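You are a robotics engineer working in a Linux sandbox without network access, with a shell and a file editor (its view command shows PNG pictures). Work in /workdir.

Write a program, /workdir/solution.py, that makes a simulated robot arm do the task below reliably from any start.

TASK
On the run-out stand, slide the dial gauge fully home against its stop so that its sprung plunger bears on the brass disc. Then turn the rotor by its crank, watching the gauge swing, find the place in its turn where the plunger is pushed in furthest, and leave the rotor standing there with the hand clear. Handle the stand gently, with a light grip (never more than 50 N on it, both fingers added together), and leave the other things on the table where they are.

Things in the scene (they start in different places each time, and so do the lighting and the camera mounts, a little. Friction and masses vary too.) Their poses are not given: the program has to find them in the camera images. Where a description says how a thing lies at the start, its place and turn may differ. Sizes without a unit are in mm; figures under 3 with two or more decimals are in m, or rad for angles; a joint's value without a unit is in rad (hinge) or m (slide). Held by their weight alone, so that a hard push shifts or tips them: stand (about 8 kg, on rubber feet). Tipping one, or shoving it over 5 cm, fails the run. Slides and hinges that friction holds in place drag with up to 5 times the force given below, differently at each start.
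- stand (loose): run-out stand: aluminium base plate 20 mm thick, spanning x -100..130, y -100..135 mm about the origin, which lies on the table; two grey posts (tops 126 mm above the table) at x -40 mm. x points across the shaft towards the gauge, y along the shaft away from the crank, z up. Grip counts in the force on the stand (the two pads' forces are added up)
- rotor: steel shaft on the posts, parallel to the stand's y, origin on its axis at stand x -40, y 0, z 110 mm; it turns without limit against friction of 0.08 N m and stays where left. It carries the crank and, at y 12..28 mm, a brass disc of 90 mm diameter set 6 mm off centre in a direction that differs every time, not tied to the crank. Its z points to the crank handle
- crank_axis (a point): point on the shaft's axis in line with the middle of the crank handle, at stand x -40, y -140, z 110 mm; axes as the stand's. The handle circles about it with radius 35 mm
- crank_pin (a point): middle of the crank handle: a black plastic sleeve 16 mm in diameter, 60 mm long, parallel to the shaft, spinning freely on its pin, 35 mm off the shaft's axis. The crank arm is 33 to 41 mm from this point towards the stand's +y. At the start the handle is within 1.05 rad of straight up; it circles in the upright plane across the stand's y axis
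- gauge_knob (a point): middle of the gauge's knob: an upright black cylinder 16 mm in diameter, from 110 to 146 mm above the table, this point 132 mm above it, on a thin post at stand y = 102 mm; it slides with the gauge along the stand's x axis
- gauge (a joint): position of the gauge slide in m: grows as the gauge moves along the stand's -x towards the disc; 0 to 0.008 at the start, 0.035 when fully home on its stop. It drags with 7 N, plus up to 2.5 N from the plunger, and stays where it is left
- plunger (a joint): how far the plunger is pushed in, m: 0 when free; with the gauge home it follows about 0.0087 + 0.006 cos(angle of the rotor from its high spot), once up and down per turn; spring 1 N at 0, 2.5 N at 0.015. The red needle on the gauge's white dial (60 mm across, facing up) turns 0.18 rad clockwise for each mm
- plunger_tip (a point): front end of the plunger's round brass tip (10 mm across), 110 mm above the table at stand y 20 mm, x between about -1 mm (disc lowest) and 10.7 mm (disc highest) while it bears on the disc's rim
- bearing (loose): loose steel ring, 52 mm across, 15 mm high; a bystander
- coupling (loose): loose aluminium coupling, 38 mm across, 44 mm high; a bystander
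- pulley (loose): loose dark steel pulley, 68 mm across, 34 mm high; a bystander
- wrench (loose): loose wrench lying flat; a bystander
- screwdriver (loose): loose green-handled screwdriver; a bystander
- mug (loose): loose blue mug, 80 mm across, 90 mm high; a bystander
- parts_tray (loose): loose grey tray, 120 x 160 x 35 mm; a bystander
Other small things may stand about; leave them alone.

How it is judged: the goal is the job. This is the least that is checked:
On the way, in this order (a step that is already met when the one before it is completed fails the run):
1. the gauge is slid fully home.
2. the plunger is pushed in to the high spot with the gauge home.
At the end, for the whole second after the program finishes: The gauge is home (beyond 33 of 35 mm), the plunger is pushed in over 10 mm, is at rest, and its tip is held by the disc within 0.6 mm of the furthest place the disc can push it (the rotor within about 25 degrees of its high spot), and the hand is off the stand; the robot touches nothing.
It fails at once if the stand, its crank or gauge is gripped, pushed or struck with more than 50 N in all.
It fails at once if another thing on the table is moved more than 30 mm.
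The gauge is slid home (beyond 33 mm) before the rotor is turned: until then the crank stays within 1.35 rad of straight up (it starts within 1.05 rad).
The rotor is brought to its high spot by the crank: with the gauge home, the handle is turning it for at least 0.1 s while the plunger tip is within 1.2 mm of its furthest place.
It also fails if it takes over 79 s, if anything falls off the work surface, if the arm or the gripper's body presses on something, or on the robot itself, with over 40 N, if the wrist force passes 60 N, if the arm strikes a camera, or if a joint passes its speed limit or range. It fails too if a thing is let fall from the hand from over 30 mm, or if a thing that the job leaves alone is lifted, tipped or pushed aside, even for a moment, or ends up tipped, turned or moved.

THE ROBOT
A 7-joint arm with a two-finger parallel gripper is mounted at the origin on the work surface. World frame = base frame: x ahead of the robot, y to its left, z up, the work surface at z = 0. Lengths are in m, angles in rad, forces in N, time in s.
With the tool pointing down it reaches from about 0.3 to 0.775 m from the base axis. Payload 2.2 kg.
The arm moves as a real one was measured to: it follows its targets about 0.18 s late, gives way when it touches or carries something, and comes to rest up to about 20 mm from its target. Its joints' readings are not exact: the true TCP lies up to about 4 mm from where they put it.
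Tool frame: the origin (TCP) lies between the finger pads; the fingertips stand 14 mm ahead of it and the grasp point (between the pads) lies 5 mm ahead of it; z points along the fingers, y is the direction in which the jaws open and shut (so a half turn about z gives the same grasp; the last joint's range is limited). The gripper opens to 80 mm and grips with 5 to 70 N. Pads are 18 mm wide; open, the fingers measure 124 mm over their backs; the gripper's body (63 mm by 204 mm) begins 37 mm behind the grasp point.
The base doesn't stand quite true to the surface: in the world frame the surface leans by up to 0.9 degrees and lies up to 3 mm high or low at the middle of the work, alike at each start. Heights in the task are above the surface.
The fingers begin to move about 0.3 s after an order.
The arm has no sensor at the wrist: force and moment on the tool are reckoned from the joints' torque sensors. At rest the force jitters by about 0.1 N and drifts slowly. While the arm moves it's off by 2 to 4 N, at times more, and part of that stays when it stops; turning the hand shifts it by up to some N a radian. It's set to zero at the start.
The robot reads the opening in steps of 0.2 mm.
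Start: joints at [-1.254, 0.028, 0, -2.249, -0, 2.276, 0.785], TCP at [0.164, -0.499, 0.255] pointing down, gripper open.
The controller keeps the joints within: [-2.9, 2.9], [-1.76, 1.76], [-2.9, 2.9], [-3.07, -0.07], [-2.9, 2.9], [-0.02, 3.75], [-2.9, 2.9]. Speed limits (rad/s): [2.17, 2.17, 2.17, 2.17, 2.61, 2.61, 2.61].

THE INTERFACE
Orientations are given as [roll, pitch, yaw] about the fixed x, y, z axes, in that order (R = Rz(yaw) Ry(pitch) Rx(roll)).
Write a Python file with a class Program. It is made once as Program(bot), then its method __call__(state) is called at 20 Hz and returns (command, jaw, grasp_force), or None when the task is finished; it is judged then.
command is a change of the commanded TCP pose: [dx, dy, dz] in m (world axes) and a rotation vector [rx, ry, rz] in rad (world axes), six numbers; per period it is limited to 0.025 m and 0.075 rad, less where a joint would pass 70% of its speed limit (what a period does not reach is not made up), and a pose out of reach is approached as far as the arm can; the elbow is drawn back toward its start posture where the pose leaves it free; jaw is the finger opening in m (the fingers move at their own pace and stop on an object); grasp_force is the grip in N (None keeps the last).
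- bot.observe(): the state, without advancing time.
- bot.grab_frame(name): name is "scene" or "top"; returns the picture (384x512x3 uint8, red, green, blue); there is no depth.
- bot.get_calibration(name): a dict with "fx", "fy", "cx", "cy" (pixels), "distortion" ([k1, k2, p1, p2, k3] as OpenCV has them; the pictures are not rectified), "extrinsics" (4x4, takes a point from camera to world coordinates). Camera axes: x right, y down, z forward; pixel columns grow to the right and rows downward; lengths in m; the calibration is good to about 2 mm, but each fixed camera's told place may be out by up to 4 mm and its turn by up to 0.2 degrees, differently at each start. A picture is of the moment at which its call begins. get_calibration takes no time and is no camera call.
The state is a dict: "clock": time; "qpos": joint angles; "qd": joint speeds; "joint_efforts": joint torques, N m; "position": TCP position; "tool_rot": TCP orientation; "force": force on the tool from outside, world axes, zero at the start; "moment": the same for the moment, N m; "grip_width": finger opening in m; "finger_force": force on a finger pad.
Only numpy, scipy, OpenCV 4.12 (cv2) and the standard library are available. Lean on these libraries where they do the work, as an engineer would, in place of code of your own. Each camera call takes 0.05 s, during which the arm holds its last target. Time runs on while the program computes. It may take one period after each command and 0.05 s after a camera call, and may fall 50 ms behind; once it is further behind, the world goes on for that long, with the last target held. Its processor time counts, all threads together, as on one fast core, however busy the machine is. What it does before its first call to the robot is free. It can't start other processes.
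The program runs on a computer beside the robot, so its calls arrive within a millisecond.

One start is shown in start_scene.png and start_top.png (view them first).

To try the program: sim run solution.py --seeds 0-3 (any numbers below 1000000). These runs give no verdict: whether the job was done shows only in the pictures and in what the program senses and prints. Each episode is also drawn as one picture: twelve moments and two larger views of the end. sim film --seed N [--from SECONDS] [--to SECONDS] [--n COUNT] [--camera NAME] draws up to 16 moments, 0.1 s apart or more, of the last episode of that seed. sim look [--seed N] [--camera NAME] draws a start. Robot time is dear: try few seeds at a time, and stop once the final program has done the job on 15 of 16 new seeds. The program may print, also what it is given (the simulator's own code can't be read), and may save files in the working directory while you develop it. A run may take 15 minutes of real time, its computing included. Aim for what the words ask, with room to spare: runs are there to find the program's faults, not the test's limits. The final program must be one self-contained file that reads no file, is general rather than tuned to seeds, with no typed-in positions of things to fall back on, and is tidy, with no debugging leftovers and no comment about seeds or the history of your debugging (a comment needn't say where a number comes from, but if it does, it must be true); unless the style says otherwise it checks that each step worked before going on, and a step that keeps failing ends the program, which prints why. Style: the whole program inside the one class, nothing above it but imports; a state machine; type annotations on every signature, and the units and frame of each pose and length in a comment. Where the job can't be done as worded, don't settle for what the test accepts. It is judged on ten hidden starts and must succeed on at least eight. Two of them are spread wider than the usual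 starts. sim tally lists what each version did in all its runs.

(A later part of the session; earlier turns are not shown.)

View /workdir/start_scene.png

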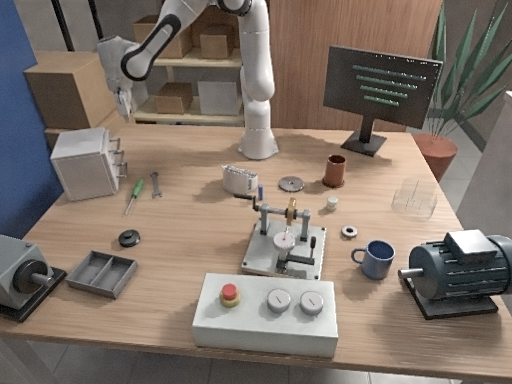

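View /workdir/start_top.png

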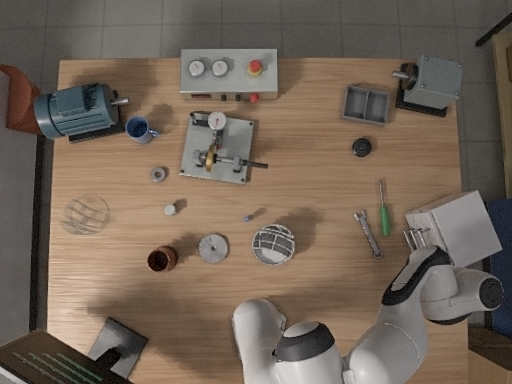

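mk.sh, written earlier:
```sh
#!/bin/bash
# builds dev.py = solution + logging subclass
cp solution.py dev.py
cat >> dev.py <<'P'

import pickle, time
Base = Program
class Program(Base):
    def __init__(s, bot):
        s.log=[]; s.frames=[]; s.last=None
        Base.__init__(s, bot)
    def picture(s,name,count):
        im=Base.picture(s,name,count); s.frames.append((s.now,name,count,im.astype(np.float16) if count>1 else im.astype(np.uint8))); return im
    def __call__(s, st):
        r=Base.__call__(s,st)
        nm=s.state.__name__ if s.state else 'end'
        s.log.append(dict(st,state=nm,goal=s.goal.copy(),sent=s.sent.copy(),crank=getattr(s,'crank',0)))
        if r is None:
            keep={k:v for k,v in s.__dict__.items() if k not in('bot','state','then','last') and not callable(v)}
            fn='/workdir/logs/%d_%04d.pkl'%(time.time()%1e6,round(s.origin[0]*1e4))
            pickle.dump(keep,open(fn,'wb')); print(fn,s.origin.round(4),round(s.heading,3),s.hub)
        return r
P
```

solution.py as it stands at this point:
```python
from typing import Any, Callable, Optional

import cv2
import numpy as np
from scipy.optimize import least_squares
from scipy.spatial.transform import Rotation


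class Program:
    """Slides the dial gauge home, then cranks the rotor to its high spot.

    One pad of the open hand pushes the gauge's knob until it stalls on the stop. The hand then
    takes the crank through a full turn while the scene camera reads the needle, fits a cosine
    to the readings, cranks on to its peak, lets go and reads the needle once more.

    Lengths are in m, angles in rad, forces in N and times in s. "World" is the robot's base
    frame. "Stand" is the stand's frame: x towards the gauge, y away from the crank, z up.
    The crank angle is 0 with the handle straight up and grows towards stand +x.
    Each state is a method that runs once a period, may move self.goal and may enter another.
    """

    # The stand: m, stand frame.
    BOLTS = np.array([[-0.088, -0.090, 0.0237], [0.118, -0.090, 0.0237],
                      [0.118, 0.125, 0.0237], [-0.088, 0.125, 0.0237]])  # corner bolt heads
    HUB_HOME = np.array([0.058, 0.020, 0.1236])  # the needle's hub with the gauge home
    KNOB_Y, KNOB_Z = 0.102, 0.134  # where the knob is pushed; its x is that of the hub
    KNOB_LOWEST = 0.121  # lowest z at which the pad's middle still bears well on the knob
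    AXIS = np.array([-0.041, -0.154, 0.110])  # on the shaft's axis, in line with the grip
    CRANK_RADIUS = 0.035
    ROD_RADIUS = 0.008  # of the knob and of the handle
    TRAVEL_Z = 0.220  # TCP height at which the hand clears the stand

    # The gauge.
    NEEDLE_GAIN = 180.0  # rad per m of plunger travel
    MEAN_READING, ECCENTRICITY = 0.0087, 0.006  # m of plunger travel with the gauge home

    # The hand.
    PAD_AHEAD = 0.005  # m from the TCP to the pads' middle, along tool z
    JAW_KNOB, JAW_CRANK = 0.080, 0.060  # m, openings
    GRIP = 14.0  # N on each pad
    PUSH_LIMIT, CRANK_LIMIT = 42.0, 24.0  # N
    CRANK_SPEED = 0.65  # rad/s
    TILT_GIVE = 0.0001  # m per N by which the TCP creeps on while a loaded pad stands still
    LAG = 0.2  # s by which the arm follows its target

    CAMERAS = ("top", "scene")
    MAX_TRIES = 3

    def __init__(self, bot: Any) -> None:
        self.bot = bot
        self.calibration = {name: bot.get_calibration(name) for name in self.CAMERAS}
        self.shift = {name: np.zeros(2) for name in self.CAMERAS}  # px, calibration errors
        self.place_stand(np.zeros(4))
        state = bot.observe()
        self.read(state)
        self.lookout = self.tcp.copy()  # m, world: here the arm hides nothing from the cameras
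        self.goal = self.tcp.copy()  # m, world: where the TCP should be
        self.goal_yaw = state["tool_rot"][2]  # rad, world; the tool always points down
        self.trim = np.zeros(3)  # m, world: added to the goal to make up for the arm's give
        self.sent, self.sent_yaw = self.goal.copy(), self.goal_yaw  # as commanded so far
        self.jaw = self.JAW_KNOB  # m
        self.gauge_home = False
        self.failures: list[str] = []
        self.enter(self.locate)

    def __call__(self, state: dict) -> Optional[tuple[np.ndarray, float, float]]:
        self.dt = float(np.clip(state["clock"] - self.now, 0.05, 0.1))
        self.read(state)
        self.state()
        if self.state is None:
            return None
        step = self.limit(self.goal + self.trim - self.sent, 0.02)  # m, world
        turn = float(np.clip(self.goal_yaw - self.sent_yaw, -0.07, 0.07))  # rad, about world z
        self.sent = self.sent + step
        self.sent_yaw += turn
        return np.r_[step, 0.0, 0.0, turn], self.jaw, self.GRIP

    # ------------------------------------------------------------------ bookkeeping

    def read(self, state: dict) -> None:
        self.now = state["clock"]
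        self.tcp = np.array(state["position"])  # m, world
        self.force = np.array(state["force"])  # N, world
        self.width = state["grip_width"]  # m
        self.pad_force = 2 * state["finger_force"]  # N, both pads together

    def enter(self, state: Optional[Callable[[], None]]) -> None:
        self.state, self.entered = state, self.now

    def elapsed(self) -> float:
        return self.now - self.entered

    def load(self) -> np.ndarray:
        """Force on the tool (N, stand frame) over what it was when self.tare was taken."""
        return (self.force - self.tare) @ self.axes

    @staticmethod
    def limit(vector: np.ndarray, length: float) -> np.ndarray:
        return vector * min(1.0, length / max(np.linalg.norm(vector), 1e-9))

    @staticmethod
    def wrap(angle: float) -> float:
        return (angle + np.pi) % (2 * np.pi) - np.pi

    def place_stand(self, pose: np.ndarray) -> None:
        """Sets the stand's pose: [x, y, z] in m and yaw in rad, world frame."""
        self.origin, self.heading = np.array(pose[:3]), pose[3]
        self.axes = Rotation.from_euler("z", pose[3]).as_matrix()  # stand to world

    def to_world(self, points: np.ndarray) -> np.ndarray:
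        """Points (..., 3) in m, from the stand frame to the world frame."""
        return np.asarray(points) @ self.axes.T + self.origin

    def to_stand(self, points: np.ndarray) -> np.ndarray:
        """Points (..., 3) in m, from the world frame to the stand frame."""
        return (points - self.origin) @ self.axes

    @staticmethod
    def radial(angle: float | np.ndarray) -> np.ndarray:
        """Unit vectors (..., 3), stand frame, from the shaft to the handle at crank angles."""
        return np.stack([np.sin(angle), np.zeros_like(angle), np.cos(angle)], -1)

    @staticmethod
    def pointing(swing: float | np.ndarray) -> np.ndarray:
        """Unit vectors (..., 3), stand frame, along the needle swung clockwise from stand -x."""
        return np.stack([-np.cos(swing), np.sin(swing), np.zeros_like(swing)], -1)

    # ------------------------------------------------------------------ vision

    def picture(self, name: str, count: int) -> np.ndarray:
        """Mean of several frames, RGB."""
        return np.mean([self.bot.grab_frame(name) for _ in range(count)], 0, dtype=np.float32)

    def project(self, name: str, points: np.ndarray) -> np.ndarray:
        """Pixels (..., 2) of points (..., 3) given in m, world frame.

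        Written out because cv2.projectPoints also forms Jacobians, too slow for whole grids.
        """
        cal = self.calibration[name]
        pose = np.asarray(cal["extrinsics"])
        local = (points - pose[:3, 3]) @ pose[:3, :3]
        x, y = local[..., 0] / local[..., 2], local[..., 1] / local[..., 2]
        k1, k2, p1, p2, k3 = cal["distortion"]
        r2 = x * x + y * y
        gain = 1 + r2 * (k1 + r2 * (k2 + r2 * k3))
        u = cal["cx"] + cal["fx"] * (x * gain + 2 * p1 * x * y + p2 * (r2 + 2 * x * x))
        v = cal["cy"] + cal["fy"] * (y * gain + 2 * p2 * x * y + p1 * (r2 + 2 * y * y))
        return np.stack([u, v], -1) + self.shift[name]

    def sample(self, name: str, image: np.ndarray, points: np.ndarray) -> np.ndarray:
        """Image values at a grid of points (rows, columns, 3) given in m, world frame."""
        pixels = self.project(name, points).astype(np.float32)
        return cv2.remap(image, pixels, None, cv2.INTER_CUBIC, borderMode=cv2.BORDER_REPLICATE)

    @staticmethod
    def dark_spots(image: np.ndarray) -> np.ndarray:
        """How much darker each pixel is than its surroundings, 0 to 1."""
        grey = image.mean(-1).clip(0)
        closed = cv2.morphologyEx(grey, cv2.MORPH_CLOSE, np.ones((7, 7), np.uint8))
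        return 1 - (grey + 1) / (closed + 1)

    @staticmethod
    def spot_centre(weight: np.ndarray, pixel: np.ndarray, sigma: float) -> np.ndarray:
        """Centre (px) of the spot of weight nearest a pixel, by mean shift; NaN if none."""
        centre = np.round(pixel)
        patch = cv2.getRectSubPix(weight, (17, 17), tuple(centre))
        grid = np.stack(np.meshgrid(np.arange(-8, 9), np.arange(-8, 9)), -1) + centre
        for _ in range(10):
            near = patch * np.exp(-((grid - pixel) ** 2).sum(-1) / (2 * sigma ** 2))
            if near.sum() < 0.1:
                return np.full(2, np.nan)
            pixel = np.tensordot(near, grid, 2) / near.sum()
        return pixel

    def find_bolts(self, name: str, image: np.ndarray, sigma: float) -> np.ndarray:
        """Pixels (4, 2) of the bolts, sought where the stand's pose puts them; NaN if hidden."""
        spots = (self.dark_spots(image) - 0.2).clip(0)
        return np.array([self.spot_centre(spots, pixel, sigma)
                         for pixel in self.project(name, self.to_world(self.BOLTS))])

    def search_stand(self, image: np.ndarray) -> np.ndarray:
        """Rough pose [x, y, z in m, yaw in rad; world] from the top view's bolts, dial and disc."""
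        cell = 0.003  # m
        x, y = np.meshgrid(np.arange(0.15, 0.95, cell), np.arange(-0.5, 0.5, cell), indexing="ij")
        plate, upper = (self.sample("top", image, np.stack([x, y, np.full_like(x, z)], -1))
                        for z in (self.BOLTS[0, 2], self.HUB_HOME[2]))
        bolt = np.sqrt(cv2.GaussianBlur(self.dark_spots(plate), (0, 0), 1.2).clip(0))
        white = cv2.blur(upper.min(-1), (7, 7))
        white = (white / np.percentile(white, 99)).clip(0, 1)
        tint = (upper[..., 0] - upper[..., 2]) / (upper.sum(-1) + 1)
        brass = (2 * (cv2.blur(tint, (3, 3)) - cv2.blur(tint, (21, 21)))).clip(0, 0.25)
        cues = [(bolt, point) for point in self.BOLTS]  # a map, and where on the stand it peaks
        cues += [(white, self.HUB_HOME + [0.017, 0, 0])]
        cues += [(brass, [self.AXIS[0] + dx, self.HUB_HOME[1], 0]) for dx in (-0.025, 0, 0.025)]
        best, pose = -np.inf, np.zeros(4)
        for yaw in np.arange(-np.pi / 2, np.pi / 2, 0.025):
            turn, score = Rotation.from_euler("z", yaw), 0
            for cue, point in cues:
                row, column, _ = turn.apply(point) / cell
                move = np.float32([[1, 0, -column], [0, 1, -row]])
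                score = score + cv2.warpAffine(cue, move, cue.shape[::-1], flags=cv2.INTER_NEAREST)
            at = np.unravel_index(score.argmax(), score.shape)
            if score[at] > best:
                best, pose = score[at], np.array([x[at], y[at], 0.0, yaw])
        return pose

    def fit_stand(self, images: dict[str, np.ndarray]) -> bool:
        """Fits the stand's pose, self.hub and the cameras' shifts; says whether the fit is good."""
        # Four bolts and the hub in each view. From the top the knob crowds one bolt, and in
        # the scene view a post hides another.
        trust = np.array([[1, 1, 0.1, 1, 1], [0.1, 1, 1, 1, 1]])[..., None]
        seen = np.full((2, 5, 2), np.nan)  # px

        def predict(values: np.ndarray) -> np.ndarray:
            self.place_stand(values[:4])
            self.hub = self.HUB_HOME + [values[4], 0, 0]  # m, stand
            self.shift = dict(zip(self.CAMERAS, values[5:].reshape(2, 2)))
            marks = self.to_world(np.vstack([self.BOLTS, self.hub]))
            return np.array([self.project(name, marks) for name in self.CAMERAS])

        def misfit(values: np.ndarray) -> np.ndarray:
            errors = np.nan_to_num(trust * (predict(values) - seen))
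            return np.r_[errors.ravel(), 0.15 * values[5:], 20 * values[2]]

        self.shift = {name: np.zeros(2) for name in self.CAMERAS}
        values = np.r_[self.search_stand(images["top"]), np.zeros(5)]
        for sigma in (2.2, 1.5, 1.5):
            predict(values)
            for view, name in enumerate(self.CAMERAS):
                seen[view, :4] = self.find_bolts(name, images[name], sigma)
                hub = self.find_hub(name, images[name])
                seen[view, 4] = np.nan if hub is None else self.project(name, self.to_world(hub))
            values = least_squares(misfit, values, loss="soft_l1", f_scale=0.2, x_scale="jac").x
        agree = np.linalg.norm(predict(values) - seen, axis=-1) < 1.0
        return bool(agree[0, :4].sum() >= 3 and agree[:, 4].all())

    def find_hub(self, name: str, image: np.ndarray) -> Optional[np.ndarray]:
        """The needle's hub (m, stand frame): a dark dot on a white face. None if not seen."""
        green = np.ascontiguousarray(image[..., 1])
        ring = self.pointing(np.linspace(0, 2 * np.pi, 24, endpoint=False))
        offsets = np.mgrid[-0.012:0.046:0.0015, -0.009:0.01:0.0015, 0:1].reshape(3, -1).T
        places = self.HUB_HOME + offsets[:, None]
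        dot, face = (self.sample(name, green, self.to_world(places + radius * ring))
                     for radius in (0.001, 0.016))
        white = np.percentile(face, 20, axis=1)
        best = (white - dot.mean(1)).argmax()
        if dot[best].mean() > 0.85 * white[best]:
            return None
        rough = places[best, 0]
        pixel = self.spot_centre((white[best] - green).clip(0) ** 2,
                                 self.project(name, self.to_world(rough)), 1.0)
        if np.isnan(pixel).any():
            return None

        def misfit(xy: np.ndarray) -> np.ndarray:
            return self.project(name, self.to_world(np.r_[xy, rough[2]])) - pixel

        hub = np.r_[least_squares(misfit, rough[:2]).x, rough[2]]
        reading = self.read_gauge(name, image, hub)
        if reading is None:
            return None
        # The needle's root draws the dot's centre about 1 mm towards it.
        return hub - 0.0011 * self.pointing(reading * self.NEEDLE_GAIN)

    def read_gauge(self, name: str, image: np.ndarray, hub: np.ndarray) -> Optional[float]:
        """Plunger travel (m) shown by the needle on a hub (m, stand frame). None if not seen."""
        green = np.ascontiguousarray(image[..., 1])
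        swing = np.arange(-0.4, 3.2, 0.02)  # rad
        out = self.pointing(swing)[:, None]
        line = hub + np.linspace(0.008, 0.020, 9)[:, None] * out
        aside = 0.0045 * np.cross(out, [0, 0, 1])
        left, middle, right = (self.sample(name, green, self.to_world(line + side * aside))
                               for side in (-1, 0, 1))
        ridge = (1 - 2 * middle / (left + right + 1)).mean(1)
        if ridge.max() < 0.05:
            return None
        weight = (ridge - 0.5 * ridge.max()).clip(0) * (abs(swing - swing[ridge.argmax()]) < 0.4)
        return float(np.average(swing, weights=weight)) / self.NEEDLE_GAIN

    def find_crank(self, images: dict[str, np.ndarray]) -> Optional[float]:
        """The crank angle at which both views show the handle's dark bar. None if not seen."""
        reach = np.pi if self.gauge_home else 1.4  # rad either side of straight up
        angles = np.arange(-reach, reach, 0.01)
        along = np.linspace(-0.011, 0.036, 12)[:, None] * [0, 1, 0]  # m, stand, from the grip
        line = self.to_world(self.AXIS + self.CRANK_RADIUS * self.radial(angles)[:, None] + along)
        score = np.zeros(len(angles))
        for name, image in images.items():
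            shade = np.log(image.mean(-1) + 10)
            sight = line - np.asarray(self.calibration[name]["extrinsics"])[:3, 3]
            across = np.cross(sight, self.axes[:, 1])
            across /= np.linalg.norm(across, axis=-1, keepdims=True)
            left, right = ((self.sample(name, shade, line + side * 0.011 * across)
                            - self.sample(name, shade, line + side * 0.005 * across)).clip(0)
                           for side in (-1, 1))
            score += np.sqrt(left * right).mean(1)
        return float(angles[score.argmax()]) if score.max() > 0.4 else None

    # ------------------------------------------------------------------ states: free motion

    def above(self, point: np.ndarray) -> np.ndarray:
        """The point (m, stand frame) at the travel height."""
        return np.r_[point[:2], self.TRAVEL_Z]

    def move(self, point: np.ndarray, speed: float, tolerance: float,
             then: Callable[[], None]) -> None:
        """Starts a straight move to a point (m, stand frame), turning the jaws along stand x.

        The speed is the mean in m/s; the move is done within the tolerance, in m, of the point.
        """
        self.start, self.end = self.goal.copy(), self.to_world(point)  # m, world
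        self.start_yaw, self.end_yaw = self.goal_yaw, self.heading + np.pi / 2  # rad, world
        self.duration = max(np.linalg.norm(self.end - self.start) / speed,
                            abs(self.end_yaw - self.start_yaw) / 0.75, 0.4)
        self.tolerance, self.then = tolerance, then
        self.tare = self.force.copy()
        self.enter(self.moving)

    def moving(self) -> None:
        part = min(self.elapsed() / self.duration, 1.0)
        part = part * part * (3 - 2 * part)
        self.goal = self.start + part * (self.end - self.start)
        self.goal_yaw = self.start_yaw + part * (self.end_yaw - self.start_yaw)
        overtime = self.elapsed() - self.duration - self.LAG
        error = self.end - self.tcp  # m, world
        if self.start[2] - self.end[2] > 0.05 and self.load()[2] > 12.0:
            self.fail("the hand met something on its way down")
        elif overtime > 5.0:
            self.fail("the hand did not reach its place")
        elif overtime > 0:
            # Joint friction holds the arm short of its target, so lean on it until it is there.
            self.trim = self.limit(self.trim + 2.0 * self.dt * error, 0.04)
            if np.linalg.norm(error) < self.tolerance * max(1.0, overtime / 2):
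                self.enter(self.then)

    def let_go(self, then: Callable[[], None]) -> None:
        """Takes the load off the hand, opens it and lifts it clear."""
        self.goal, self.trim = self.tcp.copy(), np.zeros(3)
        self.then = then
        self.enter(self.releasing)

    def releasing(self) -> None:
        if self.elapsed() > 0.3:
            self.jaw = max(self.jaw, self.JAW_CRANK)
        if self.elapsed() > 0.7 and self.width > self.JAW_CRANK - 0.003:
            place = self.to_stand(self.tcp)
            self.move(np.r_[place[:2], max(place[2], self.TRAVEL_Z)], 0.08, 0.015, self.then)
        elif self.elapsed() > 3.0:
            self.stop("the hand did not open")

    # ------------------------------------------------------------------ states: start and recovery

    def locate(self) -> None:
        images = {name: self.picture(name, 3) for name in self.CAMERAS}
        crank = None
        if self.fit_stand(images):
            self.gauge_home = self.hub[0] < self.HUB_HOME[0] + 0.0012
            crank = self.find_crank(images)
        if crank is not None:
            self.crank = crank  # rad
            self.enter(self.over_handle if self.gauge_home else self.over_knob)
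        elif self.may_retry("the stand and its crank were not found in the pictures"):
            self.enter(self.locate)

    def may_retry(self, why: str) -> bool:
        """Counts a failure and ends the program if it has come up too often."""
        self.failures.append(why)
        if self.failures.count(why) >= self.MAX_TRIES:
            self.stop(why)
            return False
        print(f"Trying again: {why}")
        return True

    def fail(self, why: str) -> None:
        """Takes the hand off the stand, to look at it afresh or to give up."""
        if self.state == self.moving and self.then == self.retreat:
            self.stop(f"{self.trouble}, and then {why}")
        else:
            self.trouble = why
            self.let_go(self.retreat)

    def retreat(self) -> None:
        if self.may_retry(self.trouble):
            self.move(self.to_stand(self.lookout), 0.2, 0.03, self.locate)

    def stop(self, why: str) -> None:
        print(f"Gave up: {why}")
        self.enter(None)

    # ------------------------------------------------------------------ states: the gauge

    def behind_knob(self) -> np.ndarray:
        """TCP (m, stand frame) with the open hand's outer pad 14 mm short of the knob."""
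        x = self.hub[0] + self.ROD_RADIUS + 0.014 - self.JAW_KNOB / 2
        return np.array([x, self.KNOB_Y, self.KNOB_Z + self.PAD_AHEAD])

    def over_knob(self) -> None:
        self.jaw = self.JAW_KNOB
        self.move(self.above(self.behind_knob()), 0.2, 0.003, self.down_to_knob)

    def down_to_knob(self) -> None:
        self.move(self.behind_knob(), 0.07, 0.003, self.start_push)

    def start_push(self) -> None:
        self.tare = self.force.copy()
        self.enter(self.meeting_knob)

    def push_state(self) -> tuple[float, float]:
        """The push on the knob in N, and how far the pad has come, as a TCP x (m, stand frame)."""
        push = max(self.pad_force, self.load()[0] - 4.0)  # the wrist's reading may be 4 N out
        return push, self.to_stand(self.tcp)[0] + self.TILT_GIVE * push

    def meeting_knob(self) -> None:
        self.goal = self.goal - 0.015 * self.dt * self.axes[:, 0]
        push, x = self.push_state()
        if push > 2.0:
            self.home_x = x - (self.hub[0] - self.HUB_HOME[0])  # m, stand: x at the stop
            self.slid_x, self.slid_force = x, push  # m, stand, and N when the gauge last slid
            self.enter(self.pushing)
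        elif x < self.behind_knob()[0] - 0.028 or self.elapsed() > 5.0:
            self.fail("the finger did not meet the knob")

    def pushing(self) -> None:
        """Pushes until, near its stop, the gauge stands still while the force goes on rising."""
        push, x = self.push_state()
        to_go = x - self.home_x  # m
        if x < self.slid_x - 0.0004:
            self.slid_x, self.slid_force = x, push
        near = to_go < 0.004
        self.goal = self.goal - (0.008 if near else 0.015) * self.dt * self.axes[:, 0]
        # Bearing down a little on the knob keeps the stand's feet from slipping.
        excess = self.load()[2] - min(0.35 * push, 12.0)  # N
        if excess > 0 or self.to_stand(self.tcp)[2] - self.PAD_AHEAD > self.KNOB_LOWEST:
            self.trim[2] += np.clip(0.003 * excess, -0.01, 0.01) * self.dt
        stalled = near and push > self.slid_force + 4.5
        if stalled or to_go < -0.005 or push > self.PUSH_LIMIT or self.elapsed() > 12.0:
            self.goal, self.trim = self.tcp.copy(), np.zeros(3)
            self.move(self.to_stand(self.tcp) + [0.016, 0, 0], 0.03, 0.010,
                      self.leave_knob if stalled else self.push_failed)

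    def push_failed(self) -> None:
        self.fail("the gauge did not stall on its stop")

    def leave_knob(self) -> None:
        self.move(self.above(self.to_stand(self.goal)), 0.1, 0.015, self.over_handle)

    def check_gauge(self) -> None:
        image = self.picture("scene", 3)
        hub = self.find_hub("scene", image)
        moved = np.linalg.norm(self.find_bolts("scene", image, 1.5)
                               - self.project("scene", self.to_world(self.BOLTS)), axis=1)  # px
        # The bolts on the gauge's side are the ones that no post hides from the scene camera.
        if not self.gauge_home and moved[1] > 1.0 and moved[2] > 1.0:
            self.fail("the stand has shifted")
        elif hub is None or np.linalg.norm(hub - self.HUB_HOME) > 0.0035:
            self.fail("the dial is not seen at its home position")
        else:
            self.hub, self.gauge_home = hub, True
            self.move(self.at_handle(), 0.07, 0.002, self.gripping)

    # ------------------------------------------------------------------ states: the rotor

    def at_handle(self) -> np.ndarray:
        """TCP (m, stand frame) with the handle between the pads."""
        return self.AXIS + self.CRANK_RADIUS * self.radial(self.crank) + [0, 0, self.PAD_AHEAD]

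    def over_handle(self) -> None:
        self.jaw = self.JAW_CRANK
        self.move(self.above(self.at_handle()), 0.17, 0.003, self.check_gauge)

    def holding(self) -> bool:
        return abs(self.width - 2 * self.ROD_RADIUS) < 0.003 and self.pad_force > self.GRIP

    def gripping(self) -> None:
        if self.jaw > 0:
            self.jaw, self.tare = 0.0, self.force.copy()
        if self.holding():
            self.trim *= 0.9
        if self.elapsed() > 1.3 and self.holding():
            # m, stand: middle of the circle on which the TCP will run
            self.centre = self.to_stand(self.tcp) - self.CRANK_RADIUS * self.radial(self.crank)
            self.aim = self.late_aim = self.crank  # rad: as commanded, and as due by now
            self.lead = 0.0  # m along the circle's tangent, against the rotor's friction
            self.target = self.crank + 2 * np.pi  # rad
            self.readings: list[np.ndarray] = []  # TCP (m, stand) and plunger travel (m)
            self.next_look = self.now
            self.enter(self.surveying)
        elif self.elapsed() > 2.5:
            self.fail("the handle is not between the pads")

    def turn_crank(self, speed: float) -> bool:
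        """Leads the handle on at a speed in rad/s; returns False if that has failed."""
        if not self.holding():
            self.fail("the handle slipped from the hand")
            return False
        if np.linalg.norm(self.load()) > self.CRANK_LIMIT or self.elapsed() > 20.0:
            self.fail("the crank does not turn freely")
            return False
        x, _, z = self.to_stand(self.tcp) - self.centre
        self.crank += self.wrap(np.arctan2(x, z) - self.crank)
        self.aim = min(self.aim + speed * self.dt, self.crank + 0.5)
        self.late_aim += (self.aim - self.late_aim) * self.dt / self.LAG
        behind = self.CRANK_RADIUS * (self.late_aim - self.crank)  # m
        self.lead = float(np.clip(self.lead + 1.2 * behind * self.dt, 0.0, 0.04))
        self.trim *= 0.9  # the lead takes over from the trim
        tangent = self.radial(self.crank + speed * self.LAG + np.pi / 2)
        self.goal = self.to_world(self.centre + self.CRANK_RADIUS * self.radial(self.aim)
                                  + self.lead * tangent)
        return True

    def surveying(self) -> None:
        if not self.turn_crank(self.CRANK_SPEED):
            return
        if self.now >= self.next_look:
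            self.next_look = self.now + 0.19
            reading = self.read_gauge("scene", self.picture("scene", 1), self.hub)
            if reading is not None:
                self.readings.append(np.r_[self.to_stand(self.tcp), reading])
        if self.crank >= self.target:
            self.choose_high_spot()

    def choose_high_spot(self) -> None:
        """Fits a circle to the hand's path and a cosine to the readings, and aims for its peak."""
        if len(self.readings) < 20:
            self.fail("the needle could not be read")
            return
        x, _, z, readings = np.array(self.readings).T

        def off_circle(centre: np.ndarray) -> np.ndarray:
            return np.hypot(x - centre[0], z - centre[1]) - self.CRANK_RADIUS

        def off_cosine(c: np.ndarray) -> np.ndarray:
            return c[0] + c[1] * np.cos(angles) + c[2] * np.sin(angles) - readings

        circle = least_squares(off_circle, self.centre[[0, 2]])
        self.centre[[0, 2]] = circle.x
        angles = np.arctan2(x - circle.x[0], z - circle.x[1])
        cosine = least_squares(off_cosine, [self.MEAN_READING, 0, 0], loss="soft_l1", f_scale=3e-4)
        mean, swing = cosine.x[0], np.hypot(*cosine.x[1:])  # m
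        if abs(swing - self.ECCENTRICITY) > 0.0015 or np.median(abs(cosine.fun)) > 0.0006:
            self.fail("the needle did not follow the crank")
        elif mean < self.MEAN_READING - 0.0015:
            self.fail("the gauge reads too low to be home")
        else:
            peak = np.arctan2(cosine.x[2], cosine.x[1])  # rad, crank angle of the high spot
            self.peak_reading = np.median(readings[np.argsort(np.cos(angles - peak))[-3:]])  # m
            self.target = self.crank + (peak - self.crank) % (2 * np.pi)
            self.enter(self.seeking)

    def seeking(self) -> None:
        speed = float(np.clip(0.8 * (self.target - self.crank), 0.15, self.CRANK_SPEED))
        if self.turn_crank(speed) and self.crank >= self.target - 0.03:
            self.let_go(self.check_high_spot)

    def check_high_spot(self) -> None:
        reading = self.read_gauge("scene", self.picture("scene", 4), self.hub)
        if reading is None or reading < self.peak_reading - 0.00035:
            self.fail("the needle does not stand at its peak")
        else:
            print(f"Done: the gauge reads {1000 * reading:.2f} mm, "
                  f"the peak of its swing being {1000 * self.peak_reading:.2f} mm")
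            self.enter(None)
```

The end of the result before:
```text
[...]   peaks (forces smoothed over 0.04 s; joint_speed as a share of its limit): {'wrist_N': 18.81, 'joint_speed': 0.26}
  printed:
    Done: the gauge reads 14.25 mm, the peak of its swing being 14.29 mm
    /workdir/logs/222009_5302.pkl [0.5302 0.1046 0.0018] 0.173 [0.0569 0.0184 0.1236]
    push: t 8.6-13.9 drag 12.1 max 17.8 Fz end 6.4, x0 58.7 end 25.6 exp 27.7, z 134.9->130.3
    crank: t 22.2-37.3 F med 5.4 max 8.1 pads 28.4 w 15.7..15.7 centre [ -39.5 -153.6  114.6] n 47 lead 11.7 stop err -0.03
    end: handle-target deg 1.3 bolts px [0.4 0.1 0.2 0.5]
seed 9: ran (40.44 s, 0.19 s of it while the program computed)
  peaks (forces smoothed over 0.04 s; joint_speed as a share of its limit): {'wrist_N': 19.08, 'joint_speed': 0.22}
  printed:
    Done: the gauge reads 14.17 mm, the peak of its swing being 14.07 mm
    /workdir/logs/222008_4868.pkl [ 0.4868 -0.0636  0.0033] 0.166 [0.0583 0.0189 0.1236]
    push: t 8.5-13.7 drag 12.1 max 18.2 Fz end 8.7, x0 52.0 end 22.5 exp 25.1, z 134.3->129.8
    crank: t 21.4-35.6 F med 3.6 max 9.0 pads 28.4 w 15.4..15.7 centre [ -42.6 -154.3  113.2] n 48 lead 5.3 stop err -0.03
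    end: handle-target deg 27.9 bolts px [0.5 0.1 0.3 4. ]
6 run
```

```bash
cd /workdir; ./mk.sh
cp dev.py f1.py; cat >> f1.py <<'E'
B2=Program
class Program(B2):
    def choose_high_spot(s):
        B2.choose_high_spot(s)
        if not s.failures: s.target+=0.6
E
cp dev.py f2.py; cat >> f2.py <<'E'
B2=Program
class Program(B2):
    def pushing(s):
        if not s.failures and s.elapsed()>2.6: s.entered-=20
        B2.pushing(s)
    def check_high_spot(s):
        if not hasattr(s,'parked'):
            s.parked=1; s.move(s.to_stand(s.lookout),.2,.03,s.check_high_spot)
        else: B2.check_high_spot(s)
E
sim run f1.py --seeds 10 | grep -v drawn; sim run f2.py --seeds 9 | grep -v drawn
python3 - <<'E'
import pickle,glob,numpy as np
for f in sorted(glob.glob('/workdir/logs/*.pkl'))[1:]:
    d=pickle.load(open(f,'rb'));c0=[l['crank'] for l in d['log'] if l['state']=='gripping'][0]
    r=np.array(d['readings'])[:,3]*1e3
    print('start to peak %.2f rad; min %.2f max %.2f'%((d['target']-c0+np.pi)%(2*np.pi)-np.pi,r.min(),r.max()))
E
sed -n '285,520p' solution.py; awk 'length>100' solution.py
```

```text
seed 10: stopped at 79.00 s: out of time (79.0 s, 0.33 s of it while the program computed)
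  peaks (forces smoothed over 0.04 s; joint_speed as a share of its limit): {'wrist_N': 20.31, 'joint_speed': 0.25}
  printed:
    Trying again: the needle does not stand at its peak
1 run
seed 9: ran (60.02 s, 0.42 s of it while the program computed)
  peaks (forces smoothed over 0.04 s; joint_speed as a share of its limit): {'wrist_N': 20.86, 'joint_speed': 0.25}
  printed:
    Trying again: the gauge did not stall on its stop
    Done: the gauge reads 14.09 mm, the peak of its swing being 14.10 mm
    /workdir/logs/222221_4878.pkl [ 0.4878 -0.0623  0.0048] 0.168 [0.0586 0.0195 0.1236]
    push: t 8.6-30.7 drag 12.1 max 19.7 Fz end 10.5, x0 51.0 end 21.4 exp 22.5, z 132.8->128.7
    crank: t 38.5-52.7 F med 4.4 max 8.7 pads 28.5 w 15.7..15.7 centre [ -44.1 -154.3  113.1] n 49 lead 5.3 stop err -0.03
    end: handle-target deg 0.5 bolts px [0.8 0.3 0.3 3.8]
1 run
start to peak 1.57 rad; min 2.72 max 14.52
start to peak -2.19 rad; min 2.75 max 14.35
start to peak -2.64 rad; min 2.52 max 14.73
start to peak 2.40 rad; min 2.80 max 14.41
start to peak -3.07 rad; min 2.42 max 14.25
start to peak 1.89 rad; min 2.98 max 14.12
start to peak 2.67 rad; min 2.66 max 14.38
start to peak -1.98 rad; min 2.81 max 14.37
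start to peak 1.76 rad; min 3.10 max 14.12
start to peak 2.68 rad; min 3.32 max 14.30
start to peak 1.77 rad; min 3.13 max 14.11
        line = self.to_world(self.AXIS + self.CRANK_RADIUS * self.radial(angles)[:, None] + along)
        score = np.zeros(len(angles))
        for name, image in images.items():
            shade = np.log(image.mean(-1) + 10)
            sight = line - np.asarray(self.calibration[name]["extrinsics"])[:3, 3]
            across = np.cross(sight, self.axes[:, 1])
            across /= np.linalg.norm(across, axis=-1, keepdims=True)
            left, right = ((self.sample(name, shade, line + side * 0.011 * across)
                            - self.sample(name, shade, line + side * 0.005 * across)).clip(0)
                           for side in (-1, 1))
            score += np.sqrt(left * right).mean(1)
        return float(angles[score.argmax()]) if score.max() > 0.4 else None

    # ------------------------------------------------------------------ states: free motion

    def above(self, point: np.ndarray) -> np.ndarray:
        """The point (m, stand frame) at the travel height."""
        return np.r_[point[:2], self.TRAVEL_Z]

    def move(self, point: np.ndarray, speed: float, tolerance: float,
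             then: Callable[[], None]) -> None:
        """Starts a straight move to a point (m, stand frame), turning the jaws along stand x.

        The speed is the mean in m/s; the move is done within the tolerance, in m, of the point.
        """
        self.start, self.end = self.goal.copy(), self.to_world(point)  # m, world
        self.start_yaw, self.end_yaw = self.goal_yaw, self.heading + np.pi / 2  # rad, world
        self.duration = max(np.linalg.norm(self.end - self.start) / speed,
                            abs(self.end_yaw - self.start_yaw) / 0.75, 0.4)
        self.tolerance, self.then = tolerance, then
        self.tare = self.force.copy()
        self.enter(self.moving)

    def moving(self) -> None:
        part = min(self.elapsed() / self.duration, 1.0)
        part = part * part * (3 - 2 * part)
        self.goal = self.start + part * (self.end - self.start)
        self.goal_yaw = self.start_yaw + part * (self.end_yaw - self.start_yaw)
        overtime = self.elapsed() - self.duration - self.LAG
        error = self.end - self.tcp  # m, world
        if self.start[2] - self.end[2] > 0.05 and self.load()[2] > 12.0:
            self.fail("the hand met something on its way down")
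        elif overtime > 5.0:
            self.fail("the hand did not reach its place")
        elif overtime > 0:
            # Joint friction holds the arm short of its target, so lean on it until it is there.
            self.trim = self.limit(self.trim + 2.0 * self.dt * error, 0.04)
            if np.linalg.norm(error) < self.tolerance * max(1.0, overtime / 2):
                self.enter(self.then)

    def let_go(self, then: Callable[[], None]) -> None:
        """Takes the load off the hand, opens it and lifts it clear."""
        self.goal, self.trim = self.tcp.copy(), np.zeros(3)
        self.then = then
        self.enter(self.releasing)

    def releasing(self) -> None:
        if self.elapsed() > 0.3:
            self.jaw = max(self.jaw, self.JAW_CRANK)
        if self.elapsed() > 0.7 and self.width > self.JAW_CRANK - 0.003:
            place = self.to_stand(self.tcp)
            self.move(np.r_[place[:2], max(place[2], self.TRAVEL_Z)], 0.08, 0.015, self.then)
        elif self.elapsed() > 3.0:
            self.stop("the hand did not open")

    # ------------------------------------------------------------------ states: start and recovery

    def locate(self) -> None:
        images = {name: self.picture(name, 3) for name in self.CAMERAS}
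        crank = None
        if self.fit_stand(images):
            self.gauge_home = self.hub[0] < self.HUB_HOME[0] + 0.0012
            crank = self.find_crank(images)
        if crank is not None:
            self.crank = crank  # rad
            self.enter(self.over_handle if self.gauge_home else self.over_knob)
        elif self.may_retry("the stand and its crank were not found in the pictures"):
            self.enter(self.locate)

    def may_retry(self, why: str) -> bool:
        """Counts a failure and ends the program if it has come up too often."""
        self.failures.append(why)
        if self.failures.count(why) >= self.MAX_TRIES:
            self.stop(why)
            return False
        print(f"Trying again: {why}")
        return True

    def fail(self, why: str) -> None:
        """Takes the hand off the stand, to look at it afresh or to give up."""
        if self.state == self.moving and self.then == self.retreat:
            self.stop(f"{self.trouble}, and then {why}")
        else:
            self.trouble = why
            self.let_go(self.retreat)

    def retreat(self) -> None:
        if self.may_retry(self.trouble):
            self.move(self.to_stand(self.lookout), 0.2, 0.03, self.locate)

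    def stop(self, why: str) -> None:
        print(f"Gave up: {why}")
        self.enter(None)

    # ------------------------------------------------------------------ states: the gauge

    def behind_knob(self) -> np.ndarray:
        """TCP (m, stand frame) with the open hand's outer pad 14 mm short of the knob."""
        x = self.hub[0] + self.ROD_RADIUS + 0.014 - self.JAW_KNOB / 2
        return np.array([x, self.KNOB_Y, self.KNOB_Z + self.PAD_AHEAD])

    def over_knob(self) -> None:
        self.jaw = self.JAW_KNOB
        self.move(self.above(self.behind_knob()), 0.2, 0.003, self.down_to_knob)

    def down_to_knob(self) -> None:
        self.move(self.behind_knob(), 0.07, 0.003, self.start_push)

    def start_push(self) -> None:
        self.tare = self.force.copy()
        self.enter(self.meeting_knob)

    def push_state(self) -> tuple[float, float]:
        """The push on the knob in N, and how far the pad has come, as a TCP x (m, stand frame)."""
        push = max(self.pad_force, self.load()[0] - 4.0)  # the wrist's reading may be 4 N out
        return push, self.to_stand(self.tcp)[0] + self.TILT_GIVE * push

    def meeting_knob(self) -> None:
        self.goal = self.goal - 0.015 * self.dt * self.axes[:, 0]
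        push, x = self.push_state()
        if push > 2.0:
            self.home_x = x - (self.hub[0] - self.HUB_HOME[0])  # m, stand: x at the stop
            self.slid_x, self.slid_force = x, push  # m, stand, and N when the gauge last slid
            self.enter(self.pushing)
        elif x < self.behind_knob()[0] - 0.028 or self.elapsed() > 5.0:
            self.fail("the finger did not meet the knob")

    def pushing(self) -> None:
        """Pushes until, near its stop, the gauge stands still while the force goes on rising."""
        push, x = self.push_state()
        to_go = x - self.home_x  # m
        if x < self.slid_x - 0.0004:
            self.slid_x, self.slid_force = x, push
        near = to_go < 0.004
        self.goal = self.goal - (0.008 if near else 0.015) * self.dt * self.axes[:, 0]
        # Bearing down a little on the knob keeps the stand's feet from slipping.
        excess = self.load()[2] - min(0.35 * push, 12.0)  # N
        if excess > 0 or self.to_stand(self.tcp)[2] - self.PAD_AHEAD > self.KNOB_LOWEST:
            self.trim[2] += np.clip(0.003 * excess, -0.01, 0.01) * self.dt
        stalled = near and push > self.slid_force + 4.5
        if stalled or to_go < -0.005 or push > self.PUSH_LIMIT or self.elapsed() > 12.0:
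            self.goal, self.trim = self.tcp.copy(), np.zeros(3)
            self.move(self.to_stand(self.tcp) + [0.016, 0, 0], 0.03, 0.010,
                      self.leave_knob if stalled else self.push_failed)

    def push_failed(self) -> None:
        self.fail("the gauge did not stall on its stop")

    def leave_knob(self) -> None:
        self.move(self.above(self.to_stand(self.goal)), 0.1, 0.015, self.over_handle)

    def check_gauge(self) -> None:
        image = self.picture("scene", 3)
        hub = self.find_hub("scene", image)
        moved = np.linalg.norm(self.find_bolts("scene", image, 1.5)
                               - self.project("scene", self.to_world(self.BOLTS)), axis=1)  # px
        # The bolts on the gauge's side are the ones that no post hides from the scene camera.
        if not self.gauge_home and moved[1] > 1.0 and moved[2] > 1.0:
            self.fail("the stand has shifted")
        elif hub is None or np.linalg.norm(hub - self.HUB_HOME) > 0.0035:
            self.fail("the dial is not seen at its home position")
        else:
            self.hub, self.gauge_home = hub, True
            self.move(self.at_handle(), 0.07, 0.002, self.gripping)

    # ------------------------------------------------------------------ states: the rotor

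    def at_handle(self) -> np.ndarray:
        """TCP (m, stand frame) with the handle between the pads."""
        return self.AXIS + self.CRANK_RADIUS * self.radial(self.crank) + [0, 0, self.PAD_AHEAD]

    def over_handle(self) -> None:
        self.jaw = self.JAW_CRANK
        self.move(self.above(self.at_handle()), 0.17, 0.003, self.check_gauge)

    def holding(self) -> bool:
        return abs(self.width - 2 * self.ROD_RADIUS) < 0.003 and self.pad_force > self.GRIP

    def gripping(self) -> None:
        if self.jaw > 0:
            self.jaw, self.tare = 0.0, self.force.copy()
        if self.holding():
            self.trim *= 0.9
        if self.elapsed() > 1.3 and self.holding():
            # m, stand: middle of the circle on which the TCP will run
            self.centre = self.to_stand(self.tcp) - self.CRANK_RADIUS * self.radial(self.crank)
            self.aim = self.late_aim = self.crank  # rad: as commanded, and as due by now
            self.lead = 0.0  # m along the circle's tangent, against the rotor's friction
            self.target = self.crank + 2 * np.pi  # rad
            self.readings: list[np.ndarray] = []  # TCP (m, stand) and plunger travel (m)
            self.next_look = self.now
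            self.enter(self.surveying)
        elif self.elapsed() > 2.5:
            self.fail("the handle is not between the pads")

    def turn_crank(self, speed: float) -> bool:
        """Leads the handle on at a speed in rad/s; returns False if that has failed."""
        if not self.holding():
            self.fail("the handle slipped from the hand")
            return False
        if np.linalg.norm(self.load()) > self.CRANK_LIMIT or self.elapsed() > 20.0:
            self.fail("the crank does not turn freely")
            return False
        x, _, z = self.to_stand(self.tcp) - self.centre
        self.crank += self.wrap(np.arctan2(x, z) - self.crank)
        self.aim = min(self.aim + speed * self.dt, self.crank + 0.5)
        self.late_aim += (self.aim - self.late_aim) * self.dt / self.LAG
        behind = self.CRANK_RADIUS * (self.late_aim - self.crank)  # m
        self.lead = float(np.clip(self.lead + 1.2 * behind * self.dt, 0.0, 0.04))
        self.trim *= 0.9  # the lead takes over from the trim
        tangent = self.radial(self.crank + speed * self.LAG + np.pi / 2)
        self.goal = self.to_world(self.centre + self.CRANK_RADIUS * self.radial(self.aim)
                                  + self.lead * tangent)
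        return True

    def surveying(self) -> None:
        if not self.turn_crank(self.CRANK_SPEED):
            return
        if self.now >= self.next_look:
            self.next_look = self.now + 0.19
            reading = self.read_gauge("scene", self.picture("scene", 1), self.hub)
            if reading is not None:
                self.readings.append(np.r_[self.to_stand(self.tcp), reading])
        if self.crank >= self.target:
            self.choose_high_spot()
```

```bash
cd /workdir; python3 - <<'E'
s=open('solution.py').read()
def R(a,b):
    global s
    assert s.count(a)==1,a
    s=s.replace(a,b)
R("cranks on to its peak","cranks to its peak")
R("""            self.aim = self.late_aim = self.crank  # rad: as commanded, and as due by now
            self.lead = 0.0  # m along the circle's tangent, against the rotor's friction
            self.target = self.crank + 2 * np.pi  # rad
""","""            self.start_turn(2 * np.pi)
""")
R('''    def turn_crank(self, speed: float) -> bool:
        """Leads the handle on at a speed in rad/s; returns False if that has failed."""
''','''    def start_turn(self, angle: float) -> None:
        """Sets up a turn of the crank through an angle in rad, either way."""
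        self.target, self.way = self.crank + angle, np.copysign(1.0, angle)
        self.aim = self.late_aim = self.crank  # rad: as commanded, and as due by now
        self.lead = 0.0  # m along the circle's tangent, against the rotor's friction

    def turn_left(self) -> float:
        """What remains of the turn, in rad."""
        return self.way * (self.target - self.crank)

    def turn_crank(self, speed: float) -> bool:
        """Leads the handle on at a speed in rad/s; returns False if that has failed."""
''')
R("self.aim = min(self.aim + speed * self.dt, self.crank + 0.5)","self.aim = np.clip(self.aim + self.way * speed * self.dt, self.crank - 0.5, self.crank + 0.5)")
R("self.aim = np.clip(self.aim + self.way * speed * self.dt, self.crank - 0.5, self.crank + 0.5)","self.aim += self.way * speed * self.dt\n        self.aim = float(np.clip(self.aim, self.crank - 0.5, self.crank + 0.5))")
R("behind = self.CRANK_RADIUS * (","behind = self.way * self.CRANK_RADIUS * (")
R("self.radial(self.crank + speed * self.LAG + np.pi / 2)","self.radial(self.crank + self.way * (speed * self.LAG + np.pi / 2))")
R("        if self.crank >= self.target:\n","        if self.turn_left() <= 0:\n")
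R("self.target = self.crank + (peak - self.crank) % (2 * np.pi)","self.start_turn(self.wrap(peak - self.crank))")
R("0.8 * (self.target - self.crank), 0.15","0.8 * self.turn_left(), 0.15")
R("self.crank >= self.target - 0.03","self.turn_left() < 0.02")
R("        self.start, self.end = self.goal","        self.start, self.end = self.goal")
s=s.replace("turn_left","turn_remaining")
open('solution.py','w').write(s)
E
awk 'length>100' solution.py; ./mk.sh
cp dev.py f1.py; cat >> f1.py <<'E'
B2=Program
class Program(B2):
    def choose_high_spot(s):
        B2.choose_high_spot(s)
        if not s.failures: s.target+=0.6
E
sim run f1.py --seeds 10 | grep -v drawn; sim run dev.py --seeds 2 | grep -v drawn
```

```text
seed 10: stopped at 66.83 s: the program stopped with an error, or used up its computing time (66.83 s, 0.42 s of it while the program computed)
  peaks (forces smoothed over 0.04 s; joint_speed as a share of its limit): {'wrist_N': 18.78, 'joint_speed': 0.25}
  printed:
    Traceback (most recent call last):
      File "/workdir/f1.py", line 605, in __call__
        pickle.dump(keep,open(fn,'wb')); print(fn,s.origin.round(4),round(s.heading,3),s.hub.round(4)); s.summary()
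        ~~~~~~~~~~~^^^^^^^^^^^^^^^^^^^^
    OSError: [Errno 27] File too large
    Trying again: the needle does not stand at its peak
    Done: the gauge reads 14.85 mm, the peak of its swing being 14.77 mm
1 run
seed 2: ran (41.73 s, 0.18 s of it while the program computed)
  peaks (forces smoothed over 0.04 s; joint_speed as a share of its limit): {'wrist_N': 19.09, 'joint_speed': 0.24}
  printed:
    Done: the gauge reads 14.36 mm, the peak of its swing being 14.41 mm
    /workdir/logs/222413_5437.pkl [0.5437 0.014  0.0008] -0.244 [0.0587 0.0187 0.1236]
    push: t 8.1-13.6 drag 12.1 max 18.0 Fz end 6.9, x0 63.0 end 27.6 exp 29.5, z 135.2->131.0
    crank: t 21.8-36.8 F med 5.5 max 9.1 pads 28.0 w 15.7..15.7 centre [ -37.6 -153.8  114.5] n 49 lead 6.0 stop err -0.02
    end: handle-target deg -2.6 bolts px [1.8 0.1 0.3 0.2]
1 run
```

```bash
cd /workdir; sim run solution.py --seeds 1000-1007 | grep -v drawn
```

```text
seed 1000: ran (41.41 s, 0.21 s of it while the program computed)
  peaks (forces smoothed over 0.04 s; joint_speed as a share of its limit): {'wrist_N': 19.02, 'joint_speed': 0.22}
  printed:
    Done: the gauge reads 14.21 mm, the peak of its swing being 14.22 mm
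seed 1001: ran (40.89 s, 0.24 s of it while the program computed)
  peaks (forces smoothed over 0.04 s; joint_speed as a share of its limit): {'wrist_N': 19.4, 'joint_speed': 0.24}
  printed:
    Done: the gauge reads 14.34 mm, the peak of its swing being 14.14 mm
seed 1002: ran (42.92 s, 0.22 s of it while the program computed)
  peaks (forces smoothed over 0.04 s; joint_speed as a share of its limit): {'wrist_N': 18.94, 'joint_speed': 0.25}
  printed:
    Done: the gauge reads 13.95 mm, the peak of its swing being 14.06 mm
seed 1003: ran (41.03 s, 0.23 s of it while the program computed)
  peaks (forces smoothed over 0.04 s; joint_speed as a share of its limit): {'wrist_N': 19.25, 'joint_speed': 0.28}
  printed:
    Done: the gauge reads 14.35 mm, the peak of its swing being 14.33 mm
seed 1004: ran (40.88 s, 0.18 s of it while the program computed)
  peaks (forces smoothed over 0.04 s; joint_speed as a share of its limit): {'wrist_N': 18.86, 'joint_speed': 0.22}
  printed:
    Done: the gauge reads 14.53 mm, the peak of its swing being 14.49 mm
seed 1005: ran (40.47 s, 0.22 s of it while the program computed)
  peaks (forces smoothed over 0.04 s; joint_speed as a share of its limit): {'wrist_N': 19.91, 'joint_speed': 0.25}
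  printed:
    Done: the gauge reads 14.27 mm, the peak of its swing being 14.38 mm
seed 1006: ran (42.24 s, 0.24 s of it while the program computed)
  peaks (forces smoothed over 0.04 s; joint_speed as a share of its limit): {'wrist_N': 18.49, 'joint_speed': 0.25}
  printed:
    Done: the gauge reads 14.54 mm, the peak of its swing being 14.49 mm
seed 1007: ran (40.64 s, 0.19 s of it while the program computed)
  peaks (forces smoothed over 0.04 s; joint_speed as a share of its limit): {'wrist_N': 19.66, 'joint_speed': 0.22}
  printed:
    Done: the gauge reads 14.36 mm, the peak of its swing being 14.30 mm
8 run
```

```bash
cd /workdir; sim run solution.py --seeds 1008-1015 | grep -v peaks.xx; sim tally | tail -4
```

```text
seed 1008: ran (39.82 s, 0.22 s of it while the program computed)
  peaks (forces smoothed over 0.04 s; joint_speed as a share of its limit): {'wrist_N': 15.69, 'joint_speed': 0.23}
  printed:
    Done: the gauge reads 14.25 mm, the peak of its swing being 14.24 mm
seed 1009: ran (41.52 s, 0.22 s of it while the program computed)
  peaks (forces smoothed over 0.04 s; joint_speed as a share of its limit): {'wrist_N': 19.15, 'joint_speed': 0.24}
  printed:
    Done: the gauge reads 14.33 mm, the peak of its swing being 14.31 mm
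seed 1010: ran (41.35 s, 0.2 s of it while the program computed)
  peaks (forces smoothed over 0.04 s; joint_speed as a share of its limit): {'wrist_N': 20.37, 'joint_speed': 0.24}
  printed:
    Done: the gauge reads 13.94 mm, the peak of its swing being 13.93 mm
seed 1011: ran (42.35 s, 0.25 s of it while the program computed)
  peaks (forces smoothed over 0.04 s; joint_speed as a share of its limit): {'wrist_N': 20.11, 'joint_speed': 0.29}
  printed:
    Done: the gauge reads 14.23 mm, the peak of its swing being 14.14 mm
seed 1012: ran (42.02 s, 0.17 s of it while the program computed)
  peaks (forces smoothed over 0.04 s; joint_speed as a share of its limit): {'wrist_N': 16.02, 'joint_speed': 0.27}
  printed:
    Done: the gauge reads 14.50 mm, the peak of its swing being 14.51 mm
seed 1013: ran (41.09 s, 0.19 s of it while the program computed)
  peaks (forces smoothed over 0.04 s; joint_speed as a share of its limit): {'wrist_N': 19.44, 'joint_speed': 0.23}
  printed:
    Done: the gauge reads 14.54 mm, the peak of its swing being 14.43 mm
seed 1014: ran (42.93 s, 0.23 s of it while the program computed)
  peaks (forces smoothed over 0.04 s; joint_speed as a share of its limit): {'wrist_N': 19.12, 'joint_speed': 0.24}
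  printed:
    Done: the gauge reads 13.77 mm, the peak of its swing being 13.78 mm
seed 1015: ran (40.23 s, 0.23 s of it while the program computed)
  peaks (forces smoothed over 0.04 s; joint_speed as a share of its limit): {'wrist_N': 21.42, 'joint_speed': 0.22}
  printed:
    Done: the gauge reads 14.47 mm, the peak of its swing being 14.47 mm
seed 1008 drawn, picture: /workdir/pics/film_46_1008.png
seed 1009 drawn, picture: /workdir/pics/film_46_1009.png
seed 1010 drawn, picture: /workdir/pics/film_46_1010.png
seed 1011 drawn, picture: /workdir/pics/film_46_1011.png
seed 1012 drawn, picture: /workdir/pics/film_46_1012.png
seed 1013 drawn, picture: /workdir/pics/film_46_1013.png
seed 1014 drawn, picture: /workdir/pics/film_46_1014.png
seed 1015 drawn, picture: /workdir/pics/film_46_1015.png
8 run
version 8, f2.py: 1 runs, on seeds 9; peak wrist force 21 N, highest fall 0 mm, largest shift of a thing to be left alone 0 mm
version 9, f1.py: 1 runs, on seeds 10; peak wrist force 19 N, highest fall 0 mm, largest shift of a thing to be left alone 0 mm
version 10, dev.py: 1 runs, on seeds 2; peak wrist force 19 N, highest fall 0 mm, largest shift of a thing to be left alone 0 mm
version 11, solution.py as it stands: 16 runs, on seeds 1000-1015; peak wrist force 21 N, highest fall 0 mm, largest shift of a thing to be left alone 0 mm
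```

View /workdir/pics/film_46_1014.png

```bash
cd /workdir; sim run dev.py --seeds 1014 | grep -v drawn; python3 - <<'E'
import pickle,glob,numpy as np
from solution import Program
d=pickle.load(open(sorted(glob.glob('logs/*.pkl'))[-1],'rb'));p=Program.__new__(Program);p.__dict__.update(d)
fr=[im.astype(np.float32) for t,n,k,im in d['frames'] if n=='scene' and k==1]
H=np.array([p.find_hub('scene',im) for im in fr]);print('hub used',p.hub,'mean over turn',H.mean(0))
for h in(p.hub,H.mean(0),np.r_[H.mean(0)[0],.02,.1236]):
    r=np.array([p.read_gauge('scene',im,h) for im in fr])*1e3;print(r.min().round(2),r.max().round(2),'mid',((r.min()+r.max())/2).round(2))
E
rm -f f1.py f2.py; grep -n -i "seed\|debug\|open(" solution.py
```

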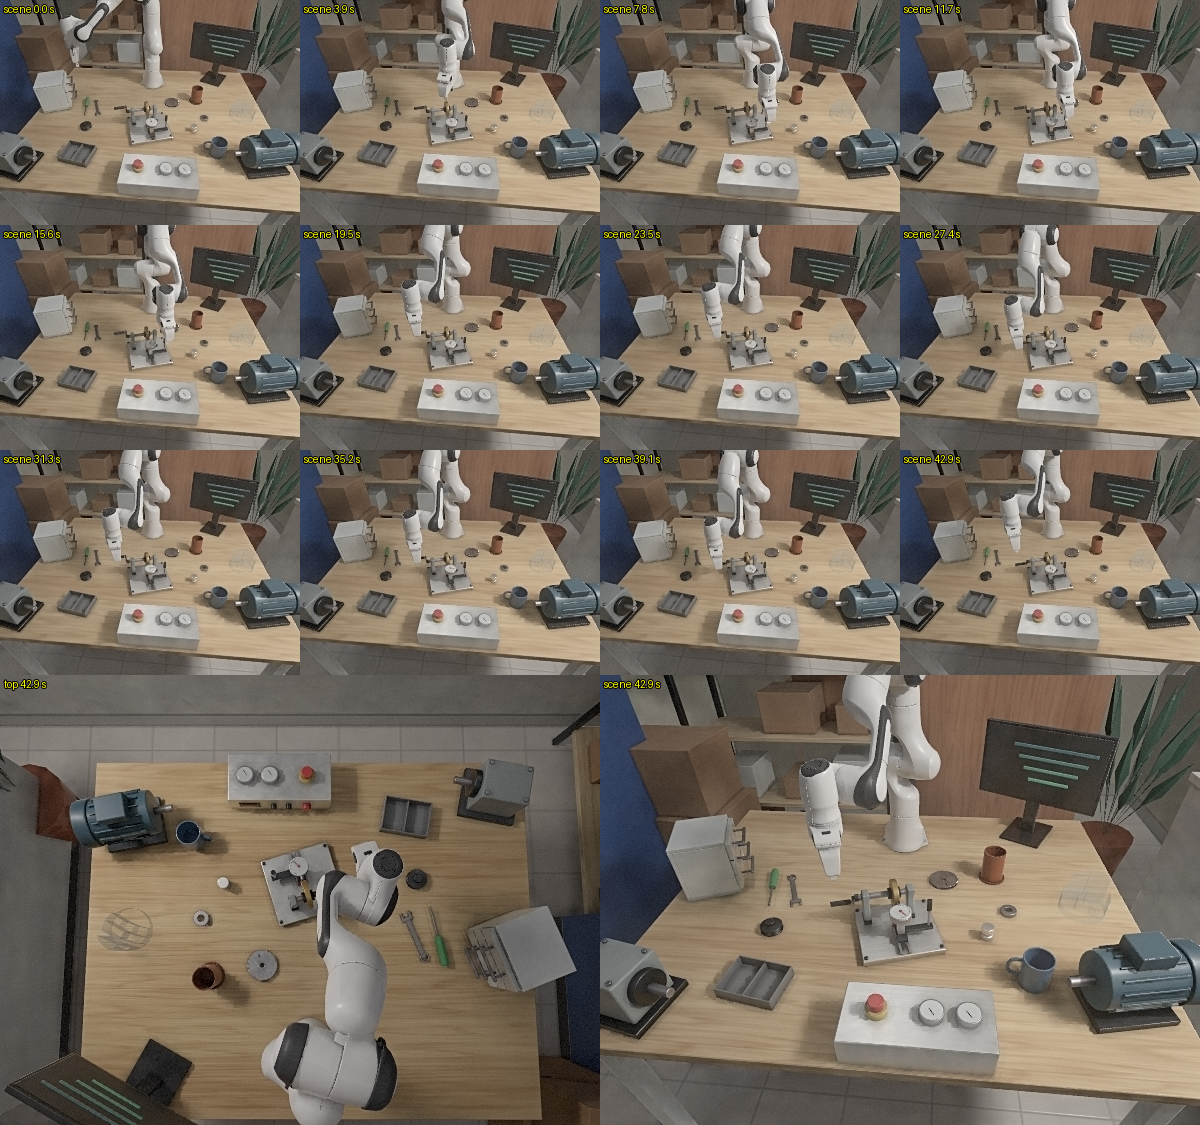

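```text
seed 1014: ran (43.28 s, 0.23 s of it while the program computed)
  peaks (forces smoothed over 0.04 s; joint_speed as a share of its limit): {'wrist_N': 19.1, 'joint_speed': 0.24}
  printed:
    Done: the gauge reads 13.76 mm, the peak of its swing being 13.73 mm
    /workdir/logs/222822_5060.pkl [0.506  0.0006 0.0036] 0.294 [0.06   0.0187 0.1236]
    push: t 9.0-14.2 drag 12.1 max 17.8 Fz end 9.1, x0 54.7 end 25.1 exp 27.4, z 133.8->129.2
    crank: t 23.1-38.3 F med 6.0 max 10.4 pads 28.5 w 15.4..15.7 centre [ -39.8 -154.   114.2] n 49 lead 11.2 stop err 0.02
    end: handle-target deg 0.9 bolts px [0.3 0.1 0.1 0.3]
1 run
hub used [0.05997172 0.01868697 0.1236    ] mean over turn [0.05887673 0.01937501 0.1236    ]
2.66 13.75 mid 8.2
2.57 14.25 mid 8.41
2.34 14.48 mid 8.41
```

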